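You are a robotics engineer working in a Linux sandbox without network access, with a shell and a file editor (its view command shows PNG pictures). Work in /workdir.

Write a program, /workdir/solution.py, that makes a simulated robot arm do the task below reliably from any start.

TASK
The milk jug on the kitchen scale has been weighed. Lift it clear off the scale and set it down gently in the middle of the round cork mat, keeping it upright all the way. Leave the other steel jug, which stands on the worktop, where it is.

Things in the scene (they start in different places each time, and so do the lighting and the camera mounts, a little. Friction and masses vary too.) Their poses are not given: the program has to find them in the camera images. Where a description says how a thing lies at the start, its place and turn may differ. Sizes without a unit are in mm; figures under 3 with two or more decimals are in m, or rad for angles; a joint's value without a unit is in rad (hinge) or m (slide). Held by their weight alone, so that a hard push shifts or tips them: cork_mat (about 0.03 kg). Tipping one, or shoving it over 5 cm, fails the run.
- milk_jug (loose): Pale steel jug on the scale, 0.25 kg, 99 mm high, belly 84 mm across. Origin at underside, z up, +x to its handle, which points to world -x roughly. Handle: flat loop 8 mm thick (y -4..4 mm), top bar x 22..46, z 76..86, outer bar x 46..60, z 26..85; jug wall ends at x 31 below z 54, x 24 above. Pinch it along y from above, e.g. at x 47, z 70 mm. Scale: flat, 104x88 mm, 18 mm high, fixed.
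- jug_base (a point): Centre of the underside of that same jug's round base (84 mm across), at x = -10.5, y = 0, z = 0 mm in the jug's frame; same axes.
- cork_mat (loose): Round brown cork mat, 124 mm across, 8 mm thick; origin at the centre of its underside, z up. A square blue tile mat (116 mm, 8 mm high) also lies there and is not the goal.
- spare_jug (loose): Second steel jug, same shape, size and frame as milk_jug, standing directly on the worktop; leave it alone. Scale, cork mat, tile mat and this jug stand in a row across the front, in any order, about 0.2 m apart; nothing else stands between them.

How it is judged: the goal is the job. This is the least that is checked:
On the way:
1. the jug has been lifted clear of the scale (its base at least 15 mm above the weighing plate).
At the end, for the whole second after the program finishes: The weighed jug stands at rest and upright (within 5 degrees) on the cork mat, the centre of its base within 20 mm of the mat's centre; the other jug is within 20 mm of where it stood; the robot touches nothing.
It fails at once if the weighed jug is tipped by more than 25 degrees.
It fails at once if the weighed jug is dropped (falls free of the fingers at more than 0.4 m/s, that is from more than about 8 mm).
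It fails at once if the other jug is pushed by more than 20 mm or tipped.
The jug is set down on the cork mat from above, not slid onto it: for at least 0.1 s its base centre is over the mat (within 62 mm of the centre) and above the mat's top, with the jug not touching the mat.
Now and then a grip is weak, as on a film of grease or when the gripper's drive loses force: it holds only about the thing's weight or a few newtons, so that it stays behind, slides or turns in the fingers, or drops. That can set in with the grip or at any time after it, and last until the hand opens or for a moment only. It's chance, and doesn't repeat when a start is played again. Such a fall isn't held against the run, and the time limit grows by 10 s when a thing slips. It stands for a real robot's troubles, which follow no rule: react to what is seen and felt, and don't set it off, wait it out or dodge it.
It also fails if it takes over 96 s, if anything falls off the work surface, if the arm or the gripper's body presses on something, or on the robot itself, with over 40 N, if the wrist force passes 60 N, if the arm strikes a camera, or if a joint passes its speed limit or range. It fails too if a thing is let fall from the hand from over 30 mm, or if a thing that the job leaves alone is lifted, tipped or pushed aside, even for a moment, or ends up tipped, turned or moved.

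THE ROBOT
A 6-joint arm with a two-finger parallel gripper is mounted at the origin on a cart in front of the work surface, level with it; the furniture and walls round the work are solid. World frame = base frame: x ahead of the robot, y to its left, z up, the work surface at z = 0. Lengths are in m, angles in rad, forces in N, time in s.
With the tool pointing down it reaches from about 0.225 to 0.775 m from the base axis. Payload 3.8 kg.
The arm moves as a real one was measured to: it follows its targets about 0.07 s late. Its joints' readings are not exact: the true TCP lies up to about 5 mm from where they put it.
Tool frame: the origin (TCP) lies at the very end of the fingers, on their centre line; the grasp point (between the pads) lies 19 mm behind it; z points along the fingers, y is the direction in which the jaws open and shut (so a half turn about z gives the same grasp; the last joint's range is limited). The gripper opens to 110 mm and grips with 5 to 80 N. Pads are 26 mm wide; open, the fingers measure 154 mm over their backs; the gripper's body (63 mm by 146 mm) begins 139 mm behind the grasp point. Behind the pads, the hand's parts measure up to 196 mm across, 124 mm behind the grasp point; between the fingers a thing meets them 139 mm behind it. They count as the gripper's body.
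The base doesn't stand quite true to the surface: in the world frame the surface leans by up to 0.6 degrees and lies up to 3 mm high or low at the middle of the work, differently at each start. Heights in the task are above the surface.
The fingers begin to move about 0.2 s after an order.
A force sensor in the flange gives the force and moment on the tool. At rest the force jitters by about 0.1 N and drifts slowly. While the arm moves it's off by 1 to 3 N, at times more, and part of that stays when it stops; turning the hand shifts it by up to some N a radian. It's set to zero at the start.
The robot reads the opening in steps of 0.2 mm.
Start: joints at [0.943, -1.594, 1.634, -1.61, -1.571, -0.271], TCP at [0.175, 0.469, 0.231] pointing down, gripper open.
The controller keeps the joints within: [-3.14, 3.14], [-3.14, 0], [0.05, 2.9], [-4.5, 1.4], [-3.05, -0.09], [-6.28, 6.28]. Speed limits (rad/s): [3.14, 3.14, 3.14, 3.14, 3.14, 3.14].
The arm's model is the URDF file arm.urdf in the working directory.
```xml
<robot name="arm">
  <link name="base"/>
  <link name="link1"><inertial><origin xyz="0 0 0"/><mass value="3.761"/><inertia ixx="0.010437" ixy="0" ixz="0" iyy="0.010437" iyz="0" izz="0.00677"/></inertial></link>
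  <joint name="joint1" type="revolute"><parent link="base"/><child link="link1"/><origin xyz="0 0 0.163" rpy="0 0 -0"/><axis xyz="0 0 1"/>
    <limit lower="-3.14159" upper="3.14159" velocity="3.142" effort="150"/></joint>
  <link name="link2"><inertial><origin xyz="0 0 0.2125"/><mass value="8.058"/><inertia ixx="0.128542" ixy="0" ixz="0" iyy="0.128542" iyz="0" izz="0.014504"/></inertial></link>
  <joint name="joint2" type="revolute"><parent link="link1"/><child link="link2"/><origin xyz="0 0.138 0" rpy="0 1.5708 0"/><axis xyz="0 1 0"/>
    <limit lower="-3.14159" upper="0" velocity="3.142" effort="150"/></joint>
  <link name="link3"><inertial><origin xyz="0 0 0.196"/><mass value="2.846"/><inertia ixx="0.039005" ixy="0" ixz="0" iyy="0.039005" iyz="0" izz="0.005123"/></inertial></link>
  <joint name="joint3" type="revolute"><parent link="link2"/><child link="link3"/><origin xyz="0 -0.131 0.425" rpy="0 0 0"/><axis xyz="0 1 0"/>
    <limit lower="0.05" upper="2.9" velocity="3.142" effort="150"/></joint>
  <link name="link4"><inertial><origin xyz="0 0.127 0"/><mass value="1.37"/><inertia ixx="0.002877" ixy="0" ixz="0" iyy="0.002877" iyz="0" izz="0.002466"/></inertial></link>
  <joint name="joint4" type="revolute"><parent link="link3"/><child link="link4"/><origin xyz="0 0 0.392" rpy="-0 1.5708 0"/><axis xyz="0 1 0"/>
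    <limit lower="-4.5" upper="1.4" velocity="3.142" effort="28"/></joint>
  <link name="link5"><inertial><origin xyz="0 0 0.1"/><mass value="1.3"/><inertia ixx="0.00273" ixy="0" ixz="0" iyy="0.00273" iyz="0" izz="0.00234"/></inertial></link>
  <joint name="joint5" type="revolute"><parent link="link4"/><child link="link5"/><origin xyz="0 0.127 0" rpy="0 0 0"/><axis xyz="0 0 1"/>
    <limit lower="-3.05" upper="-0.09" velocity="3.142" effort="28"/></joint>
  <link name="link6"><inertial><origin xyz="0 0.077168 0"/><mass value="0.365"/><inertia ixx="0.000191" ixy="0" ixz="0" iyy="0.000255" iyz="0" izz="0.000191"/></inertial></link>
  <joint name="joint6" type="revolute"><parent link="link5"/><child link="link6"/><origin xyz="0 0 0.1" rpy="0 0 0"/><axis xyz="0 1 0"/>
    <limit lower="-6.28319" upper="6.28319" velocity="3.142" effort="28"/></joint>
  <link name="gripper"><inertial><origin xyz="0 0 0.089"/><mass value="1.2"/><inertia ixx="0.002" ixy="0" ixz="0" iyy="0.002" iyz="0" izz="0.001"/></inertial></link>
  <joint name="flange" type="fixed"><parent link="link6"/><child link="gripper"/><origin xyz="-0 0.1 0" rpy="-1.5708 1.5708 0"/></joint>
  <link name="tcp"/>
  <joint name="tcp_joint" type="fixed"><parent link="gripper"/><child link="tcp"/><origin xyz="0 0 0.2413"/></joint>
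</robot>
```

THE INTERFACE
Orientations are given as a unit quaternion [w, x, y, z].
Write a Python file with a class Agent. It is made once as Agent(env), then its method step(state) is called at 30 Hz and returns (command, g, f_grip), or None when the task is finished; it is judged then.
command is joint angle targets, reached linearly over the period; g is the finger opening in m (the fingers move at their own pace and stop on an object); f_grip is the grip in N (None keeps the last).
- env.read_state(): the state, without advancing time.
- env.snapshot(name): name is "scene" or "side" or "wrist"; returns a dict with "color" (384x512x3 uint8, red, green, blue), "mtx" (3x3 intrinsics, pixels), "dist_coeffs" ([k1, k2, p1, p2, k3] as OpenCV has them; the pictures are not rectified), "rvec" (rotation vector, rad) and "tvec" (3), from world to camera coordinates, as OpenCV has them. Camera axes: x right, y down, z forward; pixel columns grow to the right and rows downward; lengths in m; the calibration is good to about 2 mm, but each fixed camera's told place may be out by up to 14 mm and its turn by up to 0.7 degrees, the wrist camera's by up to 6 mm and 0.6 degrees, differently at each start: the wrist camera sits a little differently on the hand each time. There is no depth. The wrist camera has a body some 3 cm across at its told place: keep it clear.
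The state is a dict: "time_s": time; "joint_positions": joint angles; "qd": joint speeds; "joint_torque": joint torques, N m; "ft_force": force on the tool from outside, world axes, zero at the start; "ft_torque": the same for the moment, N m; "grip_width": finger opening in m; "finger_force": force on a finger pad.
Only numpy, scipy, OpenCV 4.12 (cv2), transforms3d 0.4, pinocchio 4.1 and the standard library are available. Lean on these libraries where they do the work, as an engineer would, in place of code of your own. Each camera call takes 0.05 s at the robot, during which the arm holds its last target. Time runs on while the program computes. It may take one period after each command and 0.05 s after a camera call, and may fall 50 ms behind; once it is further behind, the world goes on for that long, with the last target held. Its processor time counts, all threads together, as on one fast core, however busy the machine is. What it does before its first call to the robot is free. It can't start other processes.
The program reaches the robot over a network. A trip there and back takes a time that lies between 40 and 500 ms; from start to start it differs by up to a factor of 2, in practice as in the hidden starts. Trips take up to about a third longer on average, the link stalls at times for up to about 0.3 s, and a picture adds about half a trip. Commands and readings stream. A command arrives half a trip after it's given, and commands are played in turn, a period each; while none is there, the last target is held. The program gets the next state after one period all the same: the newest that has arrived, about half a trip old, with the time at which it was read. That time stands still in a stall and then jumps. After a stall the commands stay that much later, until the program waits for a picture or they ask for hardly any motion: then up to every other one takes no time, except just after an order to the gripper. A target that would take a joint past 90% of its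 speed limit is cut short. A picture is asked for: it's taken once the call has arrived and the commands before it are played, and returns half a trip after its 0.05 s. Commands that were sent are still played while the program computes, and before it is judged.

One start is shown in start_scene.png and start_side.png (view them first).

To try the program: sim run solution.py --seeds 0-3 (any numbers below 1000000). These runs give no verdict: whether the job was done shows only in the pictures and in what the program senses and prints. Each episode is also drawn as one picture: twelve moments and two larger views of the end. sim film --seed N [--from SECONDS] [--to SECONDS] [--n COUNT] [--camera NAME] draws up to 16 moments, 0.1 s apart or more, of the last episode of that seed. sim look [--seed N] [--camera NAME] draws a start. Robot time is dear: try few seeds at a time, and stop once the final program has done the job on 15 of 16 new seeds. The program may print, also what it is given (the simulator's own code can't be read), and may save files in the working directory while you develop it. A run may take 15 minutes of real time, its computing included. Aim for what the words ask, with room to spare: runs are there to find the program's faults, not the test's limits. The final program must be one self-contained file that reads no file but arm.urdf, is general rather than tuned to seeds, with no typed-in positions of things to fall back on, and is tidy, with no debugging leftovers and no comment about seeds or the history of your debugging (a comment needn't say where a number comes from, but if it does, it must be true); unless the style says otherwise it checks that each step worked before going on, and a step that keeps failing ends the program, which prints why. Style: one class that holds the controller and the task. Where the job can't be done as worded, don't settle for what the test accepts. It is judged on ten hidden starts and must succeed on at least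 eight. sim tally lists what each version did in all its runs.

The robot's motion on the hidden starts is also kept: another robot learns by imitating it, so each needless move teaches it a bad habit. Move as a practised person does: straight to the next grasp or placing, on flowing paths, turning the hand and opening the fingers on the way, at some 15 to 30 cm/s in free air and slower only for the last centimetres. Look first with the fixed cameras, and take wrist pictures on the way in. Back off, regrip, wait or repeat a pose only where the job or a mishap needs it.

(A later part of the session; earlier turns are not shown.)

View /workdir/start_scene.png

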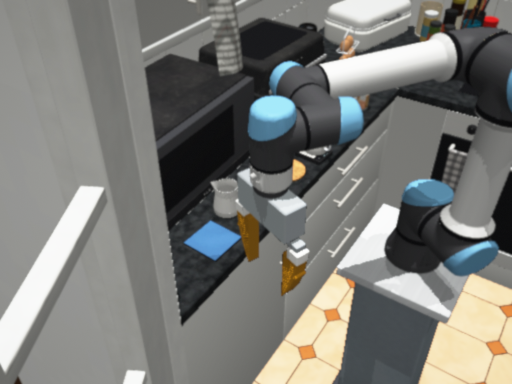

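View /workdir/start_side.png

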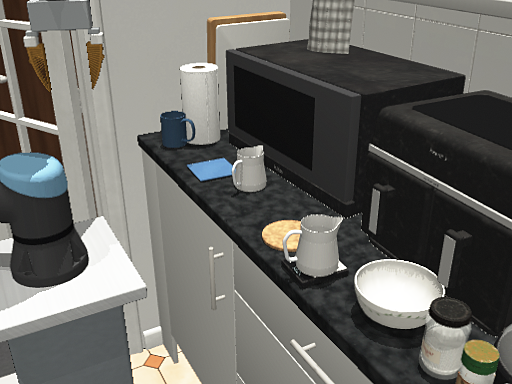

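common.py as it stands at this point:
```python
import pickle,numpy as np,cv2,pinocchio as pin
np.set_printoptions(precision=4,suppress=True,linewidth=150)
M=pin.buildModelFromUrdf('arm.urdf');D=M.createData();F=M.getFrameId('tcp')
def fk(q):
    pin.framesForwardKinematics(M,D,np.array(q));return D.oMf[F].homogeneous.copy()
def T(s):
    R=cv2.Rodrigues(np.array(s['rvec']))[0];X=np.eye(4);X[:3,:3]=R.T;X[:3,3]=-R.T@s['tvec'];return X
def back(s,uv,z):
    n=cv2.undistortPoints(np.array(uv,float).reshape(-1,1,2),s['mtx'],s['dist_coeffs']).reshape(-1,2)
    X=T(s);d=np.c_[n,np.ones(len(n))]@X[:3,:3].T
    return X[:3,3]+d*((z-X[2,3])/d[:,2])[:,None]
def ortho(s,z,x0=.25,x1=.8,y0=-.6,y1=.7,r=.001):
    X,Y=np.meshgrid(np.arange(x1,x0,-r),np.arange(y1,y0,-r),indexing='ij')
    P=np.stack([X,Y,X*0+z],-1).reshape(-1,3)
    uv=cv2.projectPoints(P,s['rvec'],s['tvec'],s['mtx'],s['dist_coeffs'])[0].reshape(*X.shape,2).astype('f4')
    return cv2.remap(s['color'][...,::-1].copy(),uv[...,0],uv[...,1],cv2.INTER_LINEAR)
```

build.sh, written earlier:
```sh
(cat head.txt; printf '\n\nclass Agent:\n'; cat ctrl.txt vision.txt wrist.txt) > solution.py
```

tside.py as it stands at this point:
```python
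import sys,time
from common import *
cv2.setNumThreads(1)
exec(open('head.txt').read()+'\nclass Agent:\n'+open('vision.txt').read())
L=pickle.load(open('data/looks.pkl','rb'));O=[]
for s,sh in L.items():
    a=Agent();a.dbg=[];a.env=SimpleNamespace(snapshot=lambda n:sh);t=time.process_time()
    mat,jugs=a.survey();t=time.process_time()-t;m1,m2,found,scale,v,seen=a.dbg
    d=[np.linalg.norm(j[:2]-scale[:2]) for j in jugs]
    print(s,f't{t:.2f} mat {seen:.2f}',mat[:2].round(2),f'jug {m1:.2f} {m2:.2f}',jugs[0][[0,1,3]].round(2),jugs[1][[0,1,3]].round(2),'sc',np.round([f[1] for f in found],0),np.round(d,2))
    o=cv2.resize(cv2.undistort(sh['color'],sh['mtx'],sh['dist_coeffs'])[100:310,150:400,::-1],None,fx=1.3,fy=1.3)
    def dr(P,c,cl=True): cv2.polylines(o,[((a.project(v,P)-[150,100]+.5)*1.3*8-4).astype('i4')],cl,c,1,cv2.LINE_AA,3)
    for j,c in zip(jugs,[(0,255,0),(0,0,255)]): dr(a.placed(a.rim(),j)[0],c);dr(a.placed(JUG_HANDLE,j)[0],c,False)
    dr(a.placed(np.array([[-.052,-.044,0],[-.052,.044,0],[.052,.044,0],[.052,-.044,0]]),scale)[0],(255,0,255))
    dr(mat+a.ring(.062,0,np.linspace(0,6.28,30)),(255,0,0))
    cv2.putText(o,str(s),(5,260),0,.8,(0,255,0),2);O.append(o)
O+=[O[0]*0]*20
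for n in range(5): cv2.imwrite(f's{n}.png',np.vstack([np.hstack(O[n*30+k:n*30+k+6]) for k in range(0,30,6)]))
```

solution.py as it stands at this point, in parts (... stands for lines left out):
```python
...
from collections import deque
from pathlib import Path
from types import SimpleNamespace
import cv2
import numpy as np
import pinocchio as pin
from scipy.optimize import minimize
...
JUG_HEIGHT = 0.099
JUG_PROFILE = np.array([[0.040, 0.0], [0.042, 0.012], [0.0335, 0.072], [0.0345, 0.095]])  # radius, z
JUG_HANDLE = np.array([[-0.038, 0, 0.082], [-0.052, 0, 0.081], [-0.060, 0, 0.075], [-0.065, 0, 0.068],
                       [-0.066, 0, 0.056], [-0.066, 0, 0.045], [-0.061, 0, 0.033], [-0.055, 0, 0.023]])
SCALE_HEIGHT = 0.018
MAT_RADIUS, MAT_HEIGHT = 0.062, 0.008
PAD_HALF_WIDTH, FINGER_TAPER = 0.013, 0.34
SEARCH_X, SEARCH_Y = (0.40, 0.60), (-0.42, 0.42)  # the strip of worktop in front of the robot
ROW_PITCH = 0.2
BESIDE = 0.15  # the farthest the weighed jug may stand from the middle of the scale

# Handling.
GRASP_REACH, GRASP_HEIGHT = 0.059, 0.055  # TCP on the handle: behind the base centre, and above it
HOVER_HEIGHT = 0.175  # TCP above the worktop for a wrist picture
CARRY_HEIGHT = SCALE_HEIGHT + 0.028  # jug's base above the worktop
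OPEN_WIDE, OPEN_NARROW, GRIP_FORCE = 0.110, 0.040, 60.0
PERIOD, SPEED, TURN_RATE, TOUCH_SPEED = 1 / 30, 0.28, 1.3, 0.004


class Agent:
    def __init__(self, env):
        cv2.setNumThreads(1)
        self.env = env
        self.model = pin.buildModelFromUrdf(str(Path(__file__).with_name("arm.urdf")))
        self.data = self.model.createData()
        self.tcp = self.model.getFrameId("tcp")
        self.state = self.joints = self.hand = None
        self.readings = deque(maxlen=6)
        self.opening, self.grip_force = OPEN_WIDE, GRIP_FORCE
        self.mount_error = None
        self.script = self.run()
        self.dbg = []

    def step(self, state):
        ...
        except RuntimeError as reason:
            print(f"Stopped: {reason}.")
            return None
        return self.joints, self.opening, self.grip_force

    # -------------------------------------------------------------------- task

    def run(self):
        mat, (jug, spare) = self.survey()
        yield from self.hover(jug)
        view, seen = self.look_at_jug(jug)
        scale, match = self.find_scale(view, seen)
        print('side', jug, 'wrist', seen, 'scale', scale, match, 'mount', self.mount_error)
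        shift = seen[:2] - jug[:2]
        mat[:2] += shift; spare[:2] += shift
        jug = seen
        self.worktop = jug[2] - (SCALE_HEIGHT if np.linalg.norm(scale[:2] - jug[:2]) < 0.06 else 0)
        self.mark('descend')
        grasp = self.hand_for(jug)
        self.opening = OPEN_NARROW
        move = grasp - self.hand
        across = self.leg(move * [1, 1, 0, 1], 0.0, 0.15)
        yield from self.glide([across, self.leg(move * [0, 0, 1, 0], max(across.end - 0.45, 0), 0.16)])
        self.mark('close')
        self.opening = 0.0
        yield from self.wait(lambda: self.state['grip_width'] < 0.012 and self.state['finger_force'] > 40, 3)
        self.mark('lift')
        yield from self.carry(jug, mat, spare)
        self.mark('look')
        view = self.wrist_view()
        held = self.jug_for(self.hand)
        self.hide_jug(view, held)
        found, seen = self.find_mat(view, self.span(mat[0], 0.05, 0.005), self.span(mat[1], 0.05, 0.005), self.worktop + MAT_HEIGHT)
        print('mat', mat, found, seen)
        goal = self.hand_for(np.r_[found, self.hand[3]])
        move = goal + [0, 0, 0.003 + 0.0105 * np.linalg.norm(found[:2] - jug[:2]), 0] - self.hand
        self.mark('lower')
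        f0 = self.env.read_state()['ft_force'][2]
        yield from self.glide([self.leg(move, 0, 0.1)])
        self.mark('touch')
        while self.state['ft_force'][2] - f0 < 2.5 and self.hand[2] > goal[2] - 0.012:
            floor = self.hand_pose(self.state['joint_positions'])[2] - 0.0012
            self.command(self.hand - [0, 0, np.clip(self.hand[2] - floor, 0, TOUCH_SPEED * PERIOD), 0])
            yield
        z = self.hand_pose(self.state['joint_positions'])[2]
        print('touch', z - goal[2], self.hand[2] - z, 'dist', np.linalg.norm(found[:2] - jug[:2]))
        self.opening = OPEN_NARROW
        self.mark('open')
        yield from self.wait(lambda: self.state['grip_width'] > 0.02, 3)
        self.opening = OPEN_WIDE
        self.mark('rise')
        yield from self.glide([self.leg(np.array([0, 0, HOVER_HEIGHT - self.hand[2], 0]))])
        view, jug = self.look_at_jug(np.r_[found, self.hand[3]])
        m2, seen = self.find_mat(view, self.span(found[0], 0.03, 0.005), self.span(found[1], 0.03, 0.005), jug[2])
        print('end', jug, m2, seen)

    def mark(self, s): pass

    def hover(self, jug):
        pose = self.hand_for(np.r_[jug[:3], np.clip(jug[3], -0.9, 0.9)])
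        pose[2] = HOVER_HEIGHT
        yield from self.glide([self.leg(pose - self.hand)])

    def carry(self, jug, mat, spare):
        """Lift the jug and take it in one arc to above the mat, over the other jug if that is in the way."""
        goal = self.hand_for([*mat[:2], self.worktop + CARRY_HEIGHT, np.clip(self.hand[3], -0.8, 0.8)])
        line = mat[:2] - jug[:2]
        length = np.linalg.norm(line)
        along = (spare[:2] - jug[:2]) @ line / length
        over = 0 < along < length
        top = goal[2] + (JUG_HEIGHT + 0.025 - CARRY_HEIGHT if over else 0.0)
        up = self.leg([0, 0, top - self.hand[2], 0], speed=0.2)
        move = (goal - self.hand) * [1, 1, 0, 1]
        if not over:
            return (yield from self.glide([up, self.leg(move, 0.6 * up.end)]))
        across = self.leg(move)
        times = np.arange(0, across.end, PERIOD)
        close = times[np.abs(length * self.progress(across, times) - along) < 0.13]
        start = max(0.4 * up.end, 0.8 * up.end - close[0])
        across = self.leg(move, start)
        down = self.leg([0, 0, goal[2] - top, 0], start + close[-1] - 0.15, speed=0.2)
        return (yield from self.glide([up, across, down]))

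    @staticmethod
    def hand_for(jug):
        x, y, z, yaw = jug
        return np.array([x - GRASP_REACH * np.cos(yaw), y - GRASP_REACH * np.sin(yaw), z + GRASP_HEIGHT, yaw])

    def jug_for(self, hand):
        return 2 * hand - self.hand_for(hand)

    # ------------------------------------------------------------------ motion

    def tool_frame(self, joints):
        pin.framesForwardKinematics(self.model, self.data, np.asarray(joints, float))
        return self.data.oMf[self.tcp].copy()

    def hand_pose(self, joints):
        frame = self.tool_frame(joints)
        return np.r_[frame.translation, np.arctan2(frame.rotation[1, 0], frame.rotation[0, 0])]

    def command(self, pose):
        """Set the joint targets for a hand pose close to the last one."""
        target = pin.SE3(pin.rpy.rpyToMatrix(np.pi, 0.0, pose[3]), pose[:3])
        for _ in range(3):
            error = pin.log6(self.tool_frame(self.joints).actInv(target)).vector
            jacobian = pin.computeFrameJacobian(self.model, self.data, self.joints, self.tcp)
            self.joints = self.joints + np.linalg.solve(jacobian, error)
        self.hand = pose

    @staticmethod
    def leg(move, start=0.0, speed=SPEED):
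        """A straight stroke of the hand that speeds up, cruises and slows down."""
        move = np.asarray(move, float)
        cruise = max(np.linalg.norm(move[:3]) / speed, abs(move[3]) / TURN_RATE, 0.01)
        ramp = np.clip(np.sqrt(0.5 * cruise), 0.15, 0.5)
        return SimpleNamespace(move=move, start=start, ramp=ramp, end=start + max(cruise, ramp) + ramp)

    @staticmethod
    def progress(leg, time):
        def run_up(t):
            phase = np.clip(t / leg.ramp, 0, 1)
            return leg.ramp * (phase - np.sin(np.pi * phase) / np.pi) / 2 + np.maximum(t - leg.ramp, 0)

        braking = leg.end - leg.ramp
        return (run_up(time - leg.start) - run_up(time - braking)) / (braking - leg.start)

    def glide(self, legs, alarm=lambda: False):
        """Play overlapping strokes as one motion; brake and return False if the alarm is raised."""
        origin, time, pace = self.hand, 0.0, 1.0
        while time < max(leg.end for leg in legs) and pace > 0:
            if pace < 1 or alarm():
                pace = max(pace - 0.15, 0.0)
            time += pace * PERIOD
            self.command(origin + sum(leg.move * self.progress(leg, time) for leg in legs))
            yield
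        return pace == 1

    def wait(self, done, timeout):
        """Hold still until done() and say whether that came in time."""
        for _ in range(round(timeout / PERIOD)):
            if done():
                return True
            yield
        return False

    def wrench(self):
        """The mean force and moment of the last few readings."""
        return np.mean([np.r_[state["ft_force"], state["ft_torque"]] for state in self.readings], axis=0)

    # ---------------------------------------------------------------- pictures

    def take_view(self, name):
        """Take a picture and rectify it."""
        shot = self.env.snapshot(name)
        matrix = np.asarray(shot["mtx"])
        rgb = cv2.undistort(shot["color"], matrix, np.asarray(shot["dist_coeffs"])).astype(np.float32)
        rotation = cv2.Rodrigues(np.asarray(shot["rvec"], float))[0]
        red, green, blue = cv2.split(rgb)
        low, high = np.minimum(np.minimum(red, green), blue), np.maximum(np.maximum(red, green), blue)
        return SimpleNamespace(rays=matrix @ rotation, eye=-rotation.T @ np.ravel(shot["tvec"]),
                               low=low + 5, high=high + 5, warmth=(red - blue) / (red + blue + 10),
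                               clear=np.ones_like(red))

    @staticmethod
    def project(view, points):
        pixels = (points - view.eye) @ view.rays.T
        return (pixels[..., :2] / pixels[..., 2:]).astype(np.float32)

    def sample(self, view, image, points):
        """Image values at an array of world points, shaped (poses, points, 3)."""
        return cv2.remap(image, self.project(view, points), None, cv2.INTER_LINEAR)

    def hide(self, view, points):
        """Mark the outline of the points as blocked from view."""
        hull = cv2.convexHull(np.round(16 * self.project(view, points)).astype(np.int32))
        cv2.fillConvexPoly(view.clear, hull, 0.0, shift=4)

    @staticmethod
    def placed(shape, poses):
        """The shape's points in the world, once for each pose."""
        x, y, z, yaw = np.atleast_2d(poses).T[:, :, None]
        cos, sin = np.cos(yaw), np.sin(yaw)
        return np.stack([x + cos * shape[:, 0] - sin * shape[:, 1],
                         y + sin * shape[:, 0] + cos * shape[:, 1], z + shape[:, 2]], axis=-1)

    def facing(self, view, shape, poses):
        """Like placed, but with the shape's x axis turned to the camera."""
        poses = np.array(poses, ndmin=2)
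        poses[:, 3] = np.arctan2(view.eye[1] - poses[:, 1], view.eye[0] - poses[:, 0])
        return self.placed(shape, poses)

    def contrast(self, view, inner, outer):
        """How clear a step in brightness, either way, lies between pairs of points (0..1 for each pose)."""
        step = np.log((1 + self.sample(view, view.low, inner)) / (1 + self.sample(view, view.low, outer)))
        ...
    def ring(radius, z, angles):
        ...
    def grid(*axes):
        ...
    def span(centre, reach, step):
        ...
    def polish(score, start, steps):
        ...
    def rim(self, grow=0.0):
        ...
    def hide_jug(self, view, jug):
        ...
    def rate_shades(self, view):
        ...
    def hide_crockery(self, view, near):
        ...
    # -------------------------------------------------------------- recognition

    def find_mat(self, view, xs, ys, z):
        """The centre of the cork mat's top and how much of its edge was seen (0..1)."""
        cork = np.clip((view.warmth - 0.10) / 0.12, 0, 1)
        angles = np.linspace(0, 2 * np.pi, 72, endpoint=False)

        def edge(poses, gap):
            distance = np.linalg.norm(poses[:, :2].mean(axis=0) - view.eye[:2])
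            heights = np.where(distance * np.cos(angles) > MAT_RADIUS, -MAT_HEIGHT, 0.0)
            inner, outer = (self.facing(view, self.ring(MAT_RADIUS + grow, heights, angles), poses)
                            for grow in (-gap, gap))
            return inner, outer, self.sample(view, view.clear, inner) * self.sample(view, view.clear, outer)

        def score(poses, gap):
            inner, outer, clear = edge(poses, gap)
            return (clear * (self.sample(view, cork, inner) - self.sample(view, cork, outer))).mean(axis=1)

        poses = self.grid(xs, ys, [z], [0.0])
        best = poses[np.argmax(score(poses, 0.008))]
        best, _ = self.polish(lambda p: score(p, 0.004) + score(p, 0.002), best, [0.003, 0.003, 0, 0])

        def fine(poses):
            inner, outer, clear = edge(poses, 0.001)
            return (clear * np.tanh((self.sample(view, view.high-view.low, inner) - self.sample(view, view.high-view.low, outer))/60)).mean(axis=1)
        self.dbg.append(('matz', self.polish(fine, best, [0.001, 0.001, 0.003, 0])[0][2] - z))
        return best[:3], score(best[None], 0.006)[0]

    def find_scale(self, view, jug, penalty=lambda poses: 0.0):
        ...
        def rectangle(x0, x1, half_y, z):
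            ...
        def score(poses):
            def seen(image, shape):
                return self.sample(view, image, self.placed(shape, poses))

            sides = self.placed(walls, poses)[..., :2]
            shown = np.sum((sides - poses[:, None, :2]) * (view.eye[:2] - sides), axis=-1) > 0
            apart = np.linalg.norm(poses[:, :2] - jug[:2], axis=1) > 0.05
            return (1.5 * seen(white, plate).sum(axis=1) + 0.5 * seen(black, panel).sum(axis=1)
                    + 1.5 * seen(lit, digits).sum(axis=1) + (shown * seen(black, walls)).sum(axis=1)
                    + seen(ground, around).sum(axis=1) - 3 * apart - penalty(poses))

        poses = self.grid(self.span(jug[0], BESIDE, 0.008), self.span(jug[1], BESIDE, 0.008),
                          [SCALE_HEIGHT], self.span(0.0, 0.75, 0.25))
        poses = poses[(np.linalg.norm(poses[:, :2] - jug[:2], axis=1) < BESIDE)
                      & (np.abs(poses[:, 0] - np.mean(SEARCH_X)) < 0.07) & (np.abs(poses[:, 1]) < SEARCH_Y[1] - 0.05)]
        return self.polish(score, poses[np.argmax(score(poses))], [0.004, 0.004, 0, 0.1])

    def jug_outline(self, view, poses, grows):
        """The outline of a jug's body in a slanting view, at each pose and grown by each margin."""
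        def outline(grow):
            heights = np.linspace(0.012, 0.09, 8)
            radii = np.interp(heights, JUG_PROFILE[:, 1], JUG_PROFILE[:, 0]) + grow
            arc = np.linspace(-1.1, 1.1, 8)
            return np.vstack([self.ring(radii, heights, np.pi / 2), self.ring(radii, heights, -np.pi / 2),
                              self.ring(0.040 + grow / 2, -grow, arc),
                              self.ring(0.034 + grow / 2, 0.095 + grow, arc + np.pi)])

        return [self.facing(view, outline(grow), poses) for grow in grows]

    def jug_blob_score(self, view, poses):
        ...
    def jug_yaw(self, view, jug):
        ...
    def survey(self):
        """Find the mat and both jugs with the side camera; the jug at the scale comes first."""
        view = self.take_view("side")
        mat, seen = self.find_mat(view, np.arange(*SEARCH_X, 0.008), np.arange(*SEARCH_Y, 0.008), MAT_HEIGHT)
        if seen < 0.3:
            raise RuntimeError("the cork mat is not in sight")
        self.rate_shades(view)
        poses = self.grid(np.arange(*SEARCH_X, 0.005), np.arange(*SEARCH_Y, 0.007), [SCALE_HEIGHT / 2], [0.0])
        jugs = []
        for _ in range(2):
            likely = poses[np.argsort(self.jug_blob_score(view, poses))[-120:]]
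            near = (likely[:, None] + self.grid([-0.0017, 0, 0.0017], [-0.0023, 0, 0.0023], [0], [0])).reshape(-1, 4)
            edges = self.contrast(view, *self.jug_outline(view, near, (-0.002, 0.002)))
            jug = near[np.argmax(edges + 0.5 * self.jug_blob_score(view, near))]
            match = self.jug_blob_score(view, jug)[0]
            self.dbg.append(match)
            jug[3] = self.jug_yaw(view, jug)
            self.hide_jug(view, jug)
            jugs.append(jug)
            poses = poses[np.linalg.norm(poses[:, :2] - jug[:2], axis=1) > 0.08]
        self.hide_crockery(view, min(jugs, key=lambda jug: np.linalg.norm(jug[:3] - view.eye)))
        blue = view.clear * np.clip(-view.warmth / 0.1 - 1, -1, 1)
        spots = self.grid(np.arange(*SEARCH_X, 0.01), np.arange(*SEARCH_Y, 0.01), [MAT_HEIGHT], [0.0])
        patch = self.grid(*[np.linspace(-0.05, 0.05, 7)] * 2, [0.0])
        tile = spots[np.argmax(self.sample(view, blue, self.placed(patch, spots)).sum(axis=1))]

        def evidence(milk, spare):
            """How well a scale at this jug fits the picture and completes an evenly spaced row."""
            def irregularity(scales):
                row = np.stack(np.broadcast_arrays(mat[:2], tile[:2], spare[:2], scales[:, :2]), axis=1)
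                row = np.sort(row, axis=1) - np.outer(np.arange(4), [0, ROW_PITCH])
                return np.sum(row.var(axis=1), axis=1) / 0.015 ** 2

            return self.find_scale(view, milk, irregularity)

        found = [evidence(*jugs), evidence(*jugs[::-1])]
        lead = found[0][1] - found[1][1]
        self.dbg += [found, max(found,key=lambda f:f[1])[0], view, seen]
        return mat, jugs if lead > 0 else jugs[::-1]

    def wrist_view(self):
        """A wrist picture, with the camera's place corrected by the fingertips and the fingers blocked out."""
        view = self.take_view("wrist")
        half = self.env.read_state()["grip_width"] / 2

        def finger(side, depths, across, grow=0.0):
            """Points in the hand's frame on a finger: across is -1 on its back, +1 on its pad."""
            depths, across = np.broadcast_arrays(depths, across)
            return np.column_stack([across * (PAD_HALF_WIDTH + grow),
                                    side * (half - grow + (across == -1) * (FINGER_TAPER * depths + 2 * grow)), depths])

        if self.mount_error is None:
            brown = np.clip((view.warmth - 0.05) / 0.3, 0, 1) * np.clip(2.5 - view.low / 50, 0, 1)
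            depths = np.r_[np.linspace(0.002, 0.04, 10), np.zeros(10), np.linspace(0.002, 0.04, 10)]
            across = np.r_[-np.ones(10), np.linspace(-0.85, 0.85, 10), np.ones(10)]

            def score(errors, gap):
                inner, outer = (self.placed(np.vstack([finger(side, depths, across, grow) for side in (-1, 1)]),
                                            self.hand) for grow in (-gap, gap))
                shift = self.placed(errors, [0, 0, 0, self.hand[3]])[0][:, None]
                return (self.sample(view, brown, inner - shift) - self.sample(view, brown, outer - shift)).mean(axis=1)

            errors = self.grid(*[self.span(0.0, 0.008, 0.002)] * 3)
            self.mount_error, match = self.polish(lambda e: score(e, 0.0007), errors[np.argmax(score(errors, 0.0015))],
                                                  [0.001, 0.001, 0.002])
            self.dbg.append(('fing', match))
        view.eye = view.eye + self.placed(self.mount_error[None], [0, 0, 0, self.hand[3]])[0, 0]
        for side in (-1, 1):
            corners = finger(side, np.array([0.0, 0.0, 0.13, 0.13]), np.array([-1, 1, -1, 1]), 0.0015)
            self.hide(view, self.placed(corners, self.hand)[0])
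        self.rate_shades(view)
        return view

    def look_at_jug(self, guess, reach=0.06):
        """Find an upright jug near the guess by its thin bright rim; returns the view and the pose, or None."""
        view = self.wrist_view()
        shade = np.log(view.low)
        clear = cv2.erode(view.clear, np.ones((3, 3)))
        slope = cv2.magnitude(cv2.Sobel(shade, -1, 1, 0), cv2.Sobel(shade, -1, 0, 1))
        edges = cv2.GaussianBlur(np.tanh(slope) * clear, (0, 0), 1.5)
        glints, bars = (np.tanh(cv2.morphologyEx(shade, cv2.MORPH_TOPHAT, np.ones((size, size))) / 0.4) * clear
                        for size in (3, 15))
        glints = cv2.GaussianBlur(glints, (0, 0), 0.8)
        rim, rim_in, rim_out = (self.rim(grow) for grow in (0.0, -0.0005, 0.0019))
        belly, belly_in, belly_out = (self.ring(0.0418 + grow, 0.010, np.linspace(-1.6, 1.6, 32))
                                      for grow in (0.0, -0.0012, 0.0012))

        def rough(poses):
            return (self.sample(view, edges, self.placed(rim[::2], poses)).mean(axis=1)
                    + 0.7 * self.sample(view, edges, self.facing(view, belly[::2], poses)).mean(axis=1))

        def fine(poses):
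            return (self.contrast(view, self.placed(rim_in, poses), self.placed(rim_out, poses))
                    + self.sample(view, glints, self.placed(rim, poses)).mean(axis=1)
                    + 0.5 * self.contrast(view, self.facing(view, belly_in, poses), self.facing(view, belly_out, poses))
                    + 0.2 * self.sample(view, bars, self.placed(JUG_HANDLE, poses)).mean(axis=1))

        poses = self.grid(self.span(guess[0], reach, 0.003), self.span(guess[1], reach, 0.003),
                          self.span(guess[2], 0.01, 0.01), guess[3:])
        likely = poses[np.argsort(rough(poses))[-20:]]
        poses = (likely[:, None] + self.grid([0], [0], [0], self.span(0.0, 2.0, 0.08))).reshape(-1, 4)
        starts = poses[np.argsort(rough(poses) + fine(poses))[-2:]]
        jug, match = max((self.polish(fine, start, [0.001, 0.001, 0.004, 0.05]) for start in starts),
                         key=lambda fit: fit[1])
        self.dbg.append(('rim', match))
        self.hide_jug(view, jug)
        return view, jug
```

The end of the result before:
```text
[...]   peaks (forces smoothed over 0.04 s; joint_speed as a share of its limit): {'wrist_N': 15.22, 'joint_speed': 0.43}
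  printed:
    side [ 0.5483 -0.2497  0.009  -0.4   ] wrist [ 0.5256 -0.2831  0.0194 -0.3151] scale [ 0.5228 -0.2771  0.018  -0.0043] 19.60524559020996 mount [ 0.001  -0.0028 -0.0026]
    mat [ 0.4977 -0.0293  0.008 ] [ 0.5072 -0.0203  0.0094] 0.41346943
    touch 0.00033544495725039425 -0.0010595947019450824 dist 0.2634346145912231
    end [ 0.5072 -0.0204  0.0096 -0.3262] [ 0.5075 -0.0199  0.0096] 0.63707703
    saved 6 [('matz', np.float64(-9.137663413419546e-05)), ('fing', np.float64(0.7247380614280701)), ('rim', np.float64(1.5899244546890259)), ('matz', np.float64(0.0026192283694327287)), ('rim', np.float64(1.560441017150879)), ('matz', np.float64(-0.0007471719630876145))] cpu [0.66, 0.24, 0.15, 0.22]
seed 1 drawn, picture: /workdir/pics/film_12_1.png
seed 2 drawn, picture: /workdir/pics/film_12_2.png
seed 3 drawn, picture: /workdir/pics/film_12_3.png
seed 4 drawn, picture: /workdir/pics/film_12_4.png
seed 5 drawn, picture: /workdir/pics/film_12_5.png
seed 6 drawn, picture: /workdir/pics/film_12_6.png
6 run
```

```bash
cd /workdir; cat > sig.py <<'E'
from common import *
import sys
O=[]
for n in sys.argv[1:]:
    shots,log,marks=pickle.load(open(f'data/r{n}.pkl','rb'));mk=dict(marks[::-1])
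    t=np.array([l[0]['time_s'] for l in log]);W=np.array([np.r_[l[0]['ft_force'],l[0]['ft_torque']] for l in log]);P=np.array([l[4] for l in log])
    i=mk['descend']+2;W=W-W[i:i+6].mean(0);c,s=np.cos(P[:,3]),np.sin(P[:,3])
    fx=c*W[:,0]+s*W[:,1];my=c*W[:,4]-s*W[:,3]
    im=np.full((260,1900,3),255,'u1');t0=t[i]
    def pl(v,sc,col): cv2.polylines(im,[np.c_[(t[i:]-t0)*120,130-v[i:]*sc].astype('i4')],False,col)
    for y in range(30,260,50): cv2.line(im,(0,y),(1900,y),(220,220,220))
    f=lambda v:np.convolve(v,np.ones(6)/6)[:len(v)]
    pl(f(W[:,2]),20,(255,0,0));pl(f(my),500,(0,0,255));pl(f(fx),20,(0,160,0));pl(P[:,2],500,(0,0,0));pl(P[:,1],250,(150,150,150));pl(np.array([l[0]['grip_width'] for l in log]).clip(0,.012),10000,(200,0,200))
    for m,k in marks: cv2.putText(im,m,(int((t[min(k,len(t)-1)]-t0)*120),250),0,.4,(0,0,0))
    O.append(im)
cv2.imwrite('m1.png',np.vstack(O))
E
python sig.py 1 2 3 4 5 6
```

View /workdir/m1.png

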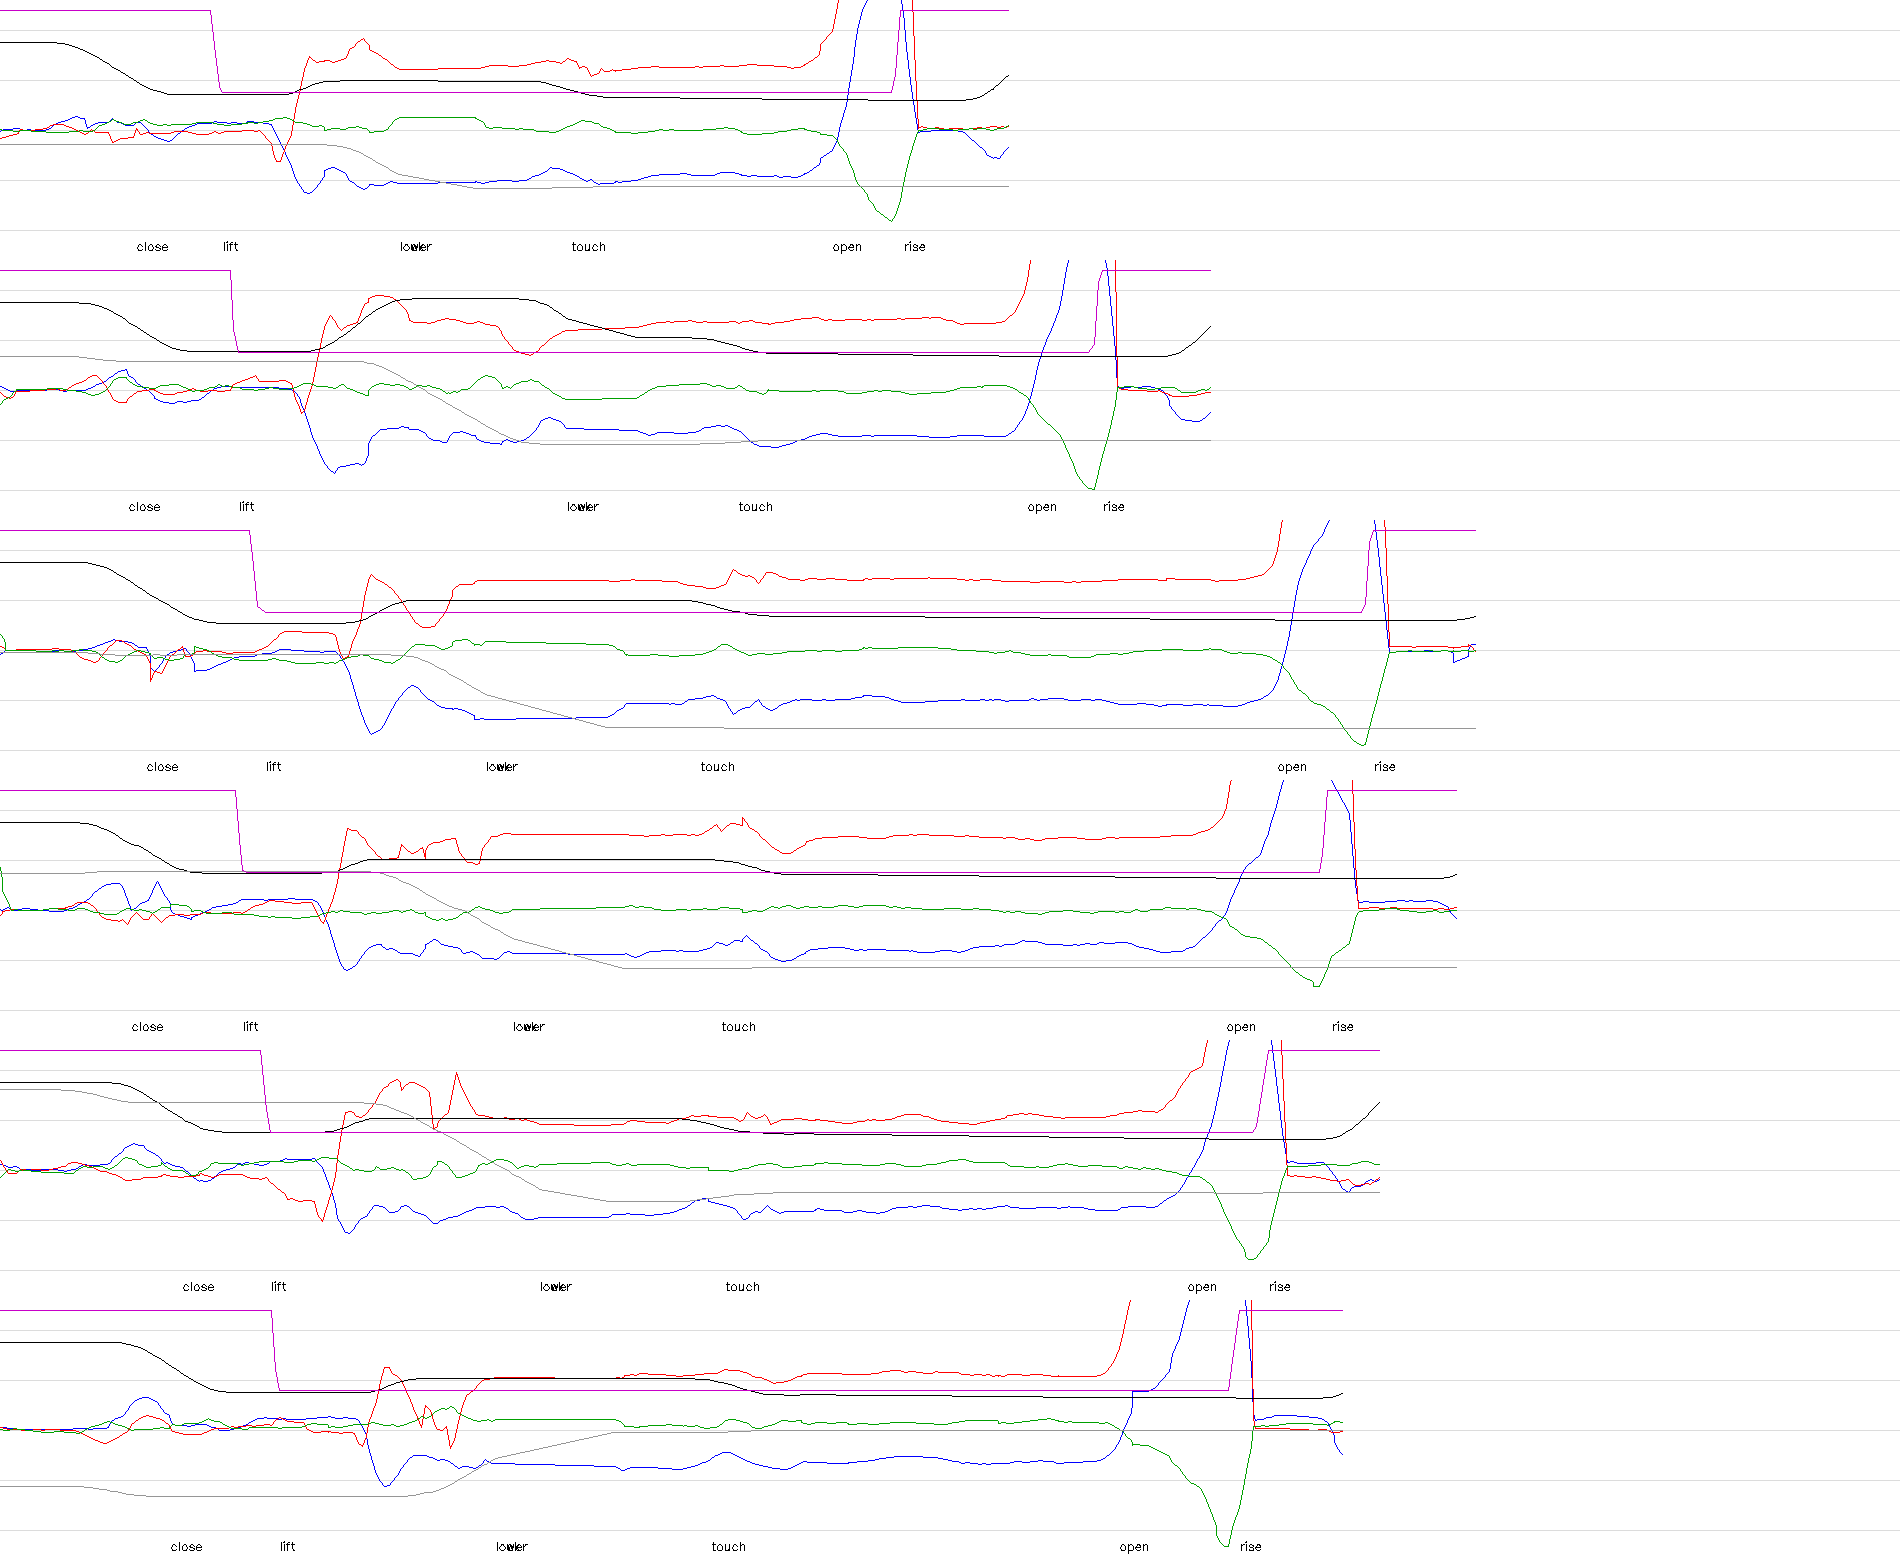

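```bash
cd /workdir; python - <<'E'
s=open('head.txt').read()
s=s[:s.index('# Handling.')]+'''# Handling.
GRASP_REACH, GRASP_HEIGHT = 0.061, 0.034  # TCP on the handle: behind the jug's base centre, and above it
HOVER_HEIGHT = 0.175  # TCP above the worktop for a wrist picture
CARRY_HEIGHT = SCALE_HEIGHT + 0.026  # jug's base above the worktop
OPEN_WIDE, OPEN_NARROW = 0.110, 0.040
FIRM_GRIP, LIGHT_GRIP = 50.0, 10.0
PERIOD, SPEED, TURN_RATE, TOUCH_SPEED = 1 / 30, 0.27, 1.3, 0.005
ATTEMPTS = 4
'''
open('head.txt','w').write(s)

s=open('vision.txt').read()
a=s.index('\n        def fine(poses):');b=s.index('        return best[:3], score(best[None]')
s=s[:a]+s[b:]
a=s.index('        def edge(poses, gap)');b=s.index('        poses = self.grid(xs, ys, [z]')
s=s[:a]+'''        def score(poses, gap):
            distance = np.linalg.norm(poses[:, :2].mean(axis=0) - view.eye[:2])
            heights = np.where(distance * np.cos(angles) > MAT_RADIUS, -MAT_HEIGHT, 0.0)
            inner, outer = (self.facing(view, self.ring(MAT_RADIUS + grow, heights, angles), poses)
                            for grow in (-gap, gap))
            clear = self.sample(view, view.clear, inner) * self.sample(view, view.clear, outer)
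            return (clear * (self.sample(view, cork, inner) - self.sample(view, cork, outer))).mean(axis=1)

'''+s[b:]
a=s.index('        found = [evidence(')
s=s[:a]+'''        found = [evidence(*jugs), evidence(*jugs[::-1])]
        first = int(found[1][1] > found[0][1])
        scale, lead = found[first][0], abs(found[1][1] - found[0][1])
        jug, spare = jugs[first], jugs[1 - first]
        for pose, z in ((jug, SCALE_HEIGHT * self.stands_on(jug, scale)), (spare, 0.0)):
            sight = pose[:3] + [0, 0, JUG_HEIGHT / 2] - view.eye
            pose[:3] += sight * (z - pose[2]) / sight[2]
        self.dbg += [found, scale, view, seen]
        return mat, jug, spare, lead > 20
'''
s=s.replace("            self.dbg.append(match)\n","""            self.dbg.append(match)
            if match < 1.6:
                raise RuntimeError("the two jugs are not both in sight")
""")
s=s.replace('''"""Find the mat and both jugs with the side camera; the jug at the scale comes first."""''','''"""Find the mat, the weighed jug and the other jug with the side camera, and say if the choice is sure."""''')
s=s.replace("apart = np.linalg.norm(poses[:, :2] - jug[:2], axis=1) > 0.05","apart = ~self.stands_on(jug, poses)")
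s=s.replace('''    def jug_outline(''','''    @staticmethod
    def stands_on(jug, scale):
        return np.linalg.norm(scale[..., :2] - jug[:2], axis=-1) < 0.07

    def jug_outline(''',1)
open('vision.txt','w').write(s)

s=open('wrist.txt').read()
s=s.replace('''    def look_at_jug(self, guess, reach=0.06):
        """Find an upright jug near the guess by its thin bright rim; returns the view and the pose, or None."""
        view = self.wrist_view()
''','''    def find_jug(self, view, guess, reach=0.07):
        """The pose of an upright jug near the guess in a wrist view, or None; the jug is then blocked out."""
''').replace('''        self.hide_jug(view, jug)
        return view, jug''','''        if match < 0.85:
            return None
        self.hide_jug(view, jug)
        return jug''').replace("self.dbg.append(('rim', match))","self.dbg.append(('rim', round(float(match),2)))").replace("('fing', match)","('fing', round(float(match),2))")
open('wrist.txt','w').write(s)

s=open('ctrl.txt').read()
s=s.replace("OPEN_WIDE, GRIP_FORCE","OPEN_WIDE, FIRM_GRIP").replace("        self.mount_error = None\n","""        self.mount_error = None  # wrist camera's true place less its told one, in the hand's frame
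        self.worktop = 0.0  # its height where the jug stood, as the arm measures it
        self.mat = self.spare = None
        self.free_force = 0.0  # vertical force reading with the hand empty
        self.lifted = False
""")
a=s.index('    def run(self):');b=s.index('    @staticmethod\n    def hand_for')
s=s[:a]+'''    def run(self):
        jug = yield from self.approach()
        for _ in range(ATTEMPTS):
            if (yield from self.grasp(jug)) and (yield from self.carry(jug)):
                yield from self.set_down(jug)
            view, jug = yield from self.let_go_and_look()
            self.locate_mat(view)
            offset = np.linalg.norm(jug[:2] - self.mat[:2])
            print('end', jug, self.mat)
            if self.lifted and offset < 0.012:
                print(f"The jug stands on the cork mat, {1000 * offset:.0f} mm from its centre.")
                return
            print("The jug is not in place; taking it again.")
        raise RuntimeError(f"the jug was not in place after {ATTEMPTS} attempts")

    def approach(self):
        """Move above the weighed jug and return its pose; a doubtful choice is checked from close up."""
        self.mat, guess, self.spare, sure = self.survey()
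        for _ in range(2):
            yield from self.glide([self.leg(self.hover_for(guess) - self.hand)])
            view = self.wrist_view()
            jug = self.find_jug(view, guess)
            if jug is not None:
                shift = np.clip(jug[:2] - guess[:2], -0.025, 0.025)
                self.mat[:2] += shift
                self.spare[:2] += shift
                neighbour = None
                if np.linalg.norm(self.spare[:2] - jug[:2]) < BESIDE + 0.1:
                    neighbour = self.find_jug(view, self.spare, 0.04)
                    self.spare = self.spare if neighbour is None else neighbour
                    self.hide_jug(view, self.spare)
                self.hide_crockery(view, jug)
                scale, match = self.find_scale(view, jug)
                print('side', guess, sure, 'wrist', jug, 'scale', scale, round(match), 'spare', self.spare, neighbour is not None)
                on_scale = match > 10 and self.stands_on(jug, scale)
                if sure or on_scale or (match > 10 and not self.stands_on(self.spare, scale)):
                    self.worktop = jug[2] - SCALE_HEIGHT * on_scale
                    if not on_scale:
                        print("No jug stands on the scale; taking the one beside it.")
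                    return jug
                guess = jug
            guess, self.spare, sure = self.spare, guess, False
        raise RuntimeError("neither jug was found on or beside the scale")

    def grasp(self, jug):
        """Come down on the handle and pinch it; says whether it is between the fingers."""
        self.mark('descend')
        self.free_force = self.env.read_state()["ft_force"][2]
        self.opening, self.grip_force = OPEN_NARROW, FIRM_GRIP
        self.last_held = jug
        move = self.hand_for(jug) - self.hand
        across = self.leg(move * [1, 1, 0, 1], speed=0.15)
        down = self.leg(move * [0, 0, 1, 0], max(across.end - 0.45, 0.0), 0.18)
        yield from self.wait(lambda: self.state["time_s"] >= self.env.read_state()["time_s"], 0.1)
        if not (yield from self.glide([across, down], lambda: self.push() > 8)):
            return False
        self.mark('close')
        self.opening = 0.0
        widths = deque([OPEN_WIDE] * 4, maxlen=4)

        def closed():
            widths.append(self.state["grip_width"])
            return max(widths) < 0.012 or self.state["finger_force"] > 0.8 * FIRM_GRIP

        yield from self.wait(closed, 2.5)
        return self.pinching() and self.push() < 8

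    def carry(self, jug):
        """Take the jug in one arc to just short of the mat; says whether it is still hanging in the fingers."""
        self.mark('lift')
        airborne = self.hand[2] + 0.008

        def trouble():
            hand = self.hand_pose(self.state["joint_positions"])
            if self.pinching():
                self.last_held = self.jug_for(hand)
            past = self.hand_pose(self.readings[0]["joint_positions"])
            return not self.pinching() or (past[2] > airborne and self.push() > -0.4)

        for _ in range(ATTEMPTS):
            arrived = yield from self.glide(self.arc(), trouble)
            if arrived:
                self.mark('look')
                self.locate_mat(self.wrist_view())
                yield
            else:
                self.mark('alarm')
                print('alarm', self.state['time_s'], self.push(), self.state['grip_width'])
                yield from self.settle()
            if trouble():
                print("The jug slipped.")
                return False
            if arrived:
                self.lifted = True
                return True
        return False

    def arc(self):
        """Strokes that lift the jug and take it towards the mat, over the other jug if that is in the way."""
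        start = self.jug_for(self.hand)
        line = self.mat[:2] - start[:2]
        length = np.linalg.norm(line)
        line /= length
        along = (self.spare[:2] - start[:2]) @ line
        over = 0 < along < length or start[2] > self.worktop + JUG_HEIGHT and length > 0.1
        # Stopping short leaves more of the mat in view beside the fingers.
        length -= np.clip(length - along - 0.15 if over else length, 0.0, 0.04)
        goal = self.hand_for([*(start[:2] + length * line), self.worktop + CARRY_HEIGHT, np.clip(start[3], -0.8, 0.8)])
        top = goal[2] + (JUG_HEIGHT + 0.025 - CARRY_HEIGHT if over else 0.0)
        rise, move = top - self.hand[2], (goal - self.hand) * [1, 1, 0, 1]
        up = self.leg([0, 0, rise, 0], speed=0.17 if over else 0.05)
        if not over:
            return [up, self.leg(move, 0.7 * up.end)]
        across = self.leg(move)
        times = np.arange(0, across.end, PERIOD)
        gaps = np.abs(length * self.progress(across, times) - along)
        close = times[gaps < max(0.13, gaps.min() + 0.01)]
        delay = max(0.55 * up.end, 0.8 * up.end - close[0])
        return [up, self.leg(move, delay), self.leg([0, 0, goal[2] - top, 0], delay + close[-1] - 0.15, 0.2)]

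    def set_down(self, jug):
        """Lower the jug onto the middle of the mat until the mat is felt to carry it."""
        self.mark('lower')
        goal = self.hand_for([*self.mat[:2], self.worktop + MAT_HEIGHT, self.hand[3]])
        doubt = 0.002 + 0.007 * np.linalg.norm(self.mat[:2] - jug[:2])  # the worktop may lean
        self.grip_force = LIGHT_GRIP  # so that the handle can give way instead of pressing hard
        move = goal + [0, 0, doubt, 0] - self.hand
        across = self.leg(move * [1, 1, 0, 1], speed=0.15)
        down = self.leg(move * [0, 0, 1, 0], max(across.end - 0.55, 0.0), 0.08)
        yield from self.glide([across, down], lambda: self.push() > 1 or not self.pinching())
        self.mark('touch')
        while self.pinching() and self.state["ft_force"][2] < self.free_force + 0.5 and self.hand[2] > goal[2] - 0.012:
            reached = min(self.hand_pose(self.state["joint_positions"])[2], goal[2] + doubt)
            self.command(self.hand - [0, 0, np.clip(self.hand[2] - reached + 0.004, 0, TOUCH_SPEED * PERIOD), 0])
            yield
        z = self.hand_pose(self.state['joint_positions'])[2]
        print('touch', round(z - goal[2], 4), round(self.hand[2] - z, 4), 'doubt', round(doubt, 4))
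        self.last_held = self.jug_for(self.hand)

    def let_go_and_look(self):
        """Open the hand, rise above where the jug was last held and find it there."""
        self.mark('open')
        if self.pinching():
            self.last_held = self.jug_for(self.hand)
        self.opening = OPEN_NARROW
        if not (yield from self.wait(lambda: self.state["grip_width"] > 0.014, 3.0)):
            raise RuntimeError("the gripper does not open")
        self.mark('rise')
        guess = np.r_[self.last_held[:2], self.worktop + MAT_HEIGHT, self.last_held[3]]
        move = self.hover_for(guess) - self.hand
        up = self.leg(move * [0, 0, 1, 0], speed=0.2)
        across = self.leg(move * [1, 1, 0, 1], 0.7 * up.end)

        def widen():
            if self.hand[2] > self.worktop + SCALE_HEIGHT + JUG_HEIGHT:
                self.opening = OPEN_WIDE

        yield from self.glide([up, across], widen)
        yield from self.wait(lambda: False, 0.2)
        view = self.wrist_view()
        jug = self.find_jug(view, guess)
        if jug is None or np.linalg.norm(jug[:2] - self.spare[:2]) < 0.05:
            raise RuntimeError("the jug is not standing upright where it left the fingers")
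        return view, jug

    def locate_mat(self, view):
        """Refine the mat's place from a wrist view, if enough of it shows."""
        if self.opening == 0:
            self.hide_jug(view, self.jug_for(self.hand))
        mat, seen = self.find_mat(view, self.span(self.mat[0], 0.06, 0.005), self.span(self.mat[1], 0.06, 0.005),
                                  self.worktop + MAT_HEIGHT)
        print('mat', self.mat, mat, round(seen, 2))
        if seen > 0.2:
            self.mat = mat

    def mark(self, s): pass

    def hover_for(self, jug):
        pose = self.hand_for([*jug[:3], np.clip(jug[3], -0.9, 0.9)])
        pose[2] = self.worktop + HOVER_HEIGHT
        return pose

'''+s[b:]
a=s.index('    def wrench')
s=s[:a]+'''    def settle(self):
        """Wait until the readings show the arm at rest on its target."""
        yield from self.wait(lambda: np.abs(self.readings[0]["joint_positions"] - self.joints).max() < 0.002, 2.0)

    def push(self):
        """The upward force on the hand over the last few readings; the hanging jug makes it negative."""
        return np.mean([state["ft_force"][2] for state in self.readings]) - self.free_force

    def pinching(self):
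        return 0.0015 < self.state["grip_width"] < 0.012
'''
s=s.replace('''        yield from self.wait(lambda: self.state["time_s"] >= self.env.read_state()["time_s"], 0.1)\n''','')
open('ctrl.txt','w').write(s)
E
sed -i 's/    mat,jugs=a.survey();t=/    mat,*jugs,_=a.survey();t=/' tside.py
sh build.sh; cat solution.py devtail.txt > dev.py; sim run dev.py --seeds 7-9; python sig.py 7 8 9
```

View /workdir/m1.png

```text
seed 7: ran (14.81 s, 0.66 s of it while the program computed)
  peaks (forces smoothed over 0.04 s; joint_speed as a share of its limit): {'wrist_N': 3.25, 'joint_speed': 0.39}
  printed:
    side [ 0.5288 -0.2125  0.018  -0.75  ] True wrist [ 0.542  -0.2236  0.0188 -0.6812] scale [ 0.534  -0.217   0.018  -0.2899] 25 spare [0.5254 0.3317 0.     0.    ] False
    mat [ 0.5269 -0.0498  0.008 ] [ 0.5252 -0.0542  0.0088] 0.52
    touch 0.005 -0.003 doubt 0.0032
    mat [ 0.5252 -0.0542  0.0088] [ 0.5256 -0.054   0.0088] 0.63
    end [ 0.525  -0.0542  0.0092 -0.6765] [ 0.5256 -0.054   0.0088]
    The jug stands on the cork mat, 1 mm from its centre.
    saved 7 [('fing', 0.74), ('rim', 1.78), ('rim', 1.6)] cpu [0.67, 0.29, 0.04, 0.18]
seed 8: ran (17.22 s, 0.73 s of it while the program computed)
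  peaks (forces smoothed over 0.04 s; joint_speed as a share of its limit): {'wrist_N': 4.08, 'joint_speed': 0.49}
  printed:
    side [ 0.4973 -0.2433  0.018  -0.05  ] True wrist [ 0.5035 -0.2243  0.0185  0.0048] scale [ 0.5024 -0.2225  0.018   0.2656] 13 spare [ 0.5189  0.1228  0.     -0.05  ] False
    mat [ 0.5195 -0.0164  0.008 ] [ 0.5206 -0.011   0.0085] 0.37
    touch 0.0077 -0.0073 doubt 0.0035
    mat [ 0.5206 -0.011   0.0085] [ 0.5211 -0.0119  0.0085] 0.64
    end [ 0.5214 -0.011   0.0061 -0.013 ] [ 0.5211 -0.0119  0.0085]
    The jug stands on the cork mat, 1 mm from its centre.
    saved 9 [('fing', 0.67), ('rim', 1.74), ('rim', 1.44)] cpu [0.71, 0.33, 0.04, 0.22]
seed 9: ran (13.69 s, 0.53 s of it while the program computed)
  peaks (forces smoothed over 0.04 s; joint_speed as a share of its limit): {'wrist_N': 3.41, 'joint_speed': 0.58}
  printed:
    side [0.5083 0.114  0.018  0.05  ] True wrist [0.5296 0.1158 0.0175 0.0902] scale [ 0.529   0.1071  0.018  -0.1027] 20 spare [ 0.514  -0.2613  0.      0.35  ] False
    mat [ 0.5197 -0.0485  0.008 ] [ 0.518  -0.0529  0.0075] 0.34
    touch 0.0216 -0.0186 doubt 0.0032
    mat [ 0.518  -0.0529  0.0075] [ 0.5185 -0.0528  0.0075] 0.54
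    end [ 0.5191 -0.0501  0.0006  0.117 ] [ 0.5185 -0.0528  0.0075]
    The jug stands on the cork mat, 3 mm from its centre.
    saved 8 [('fing', 0.7), ('rim', 1.76), ('rim', 1.32)] cpu [0.6, 0.29, 0.04, 0.24]
seed 7 drawn, picture: /workdir/pics/film_15_7.png
seed 8 drawn, picture: /workdir/pics/film_15_8.png
seed 9 drawn, picture: /workdir/pics/film_15_9.png
3 run
```

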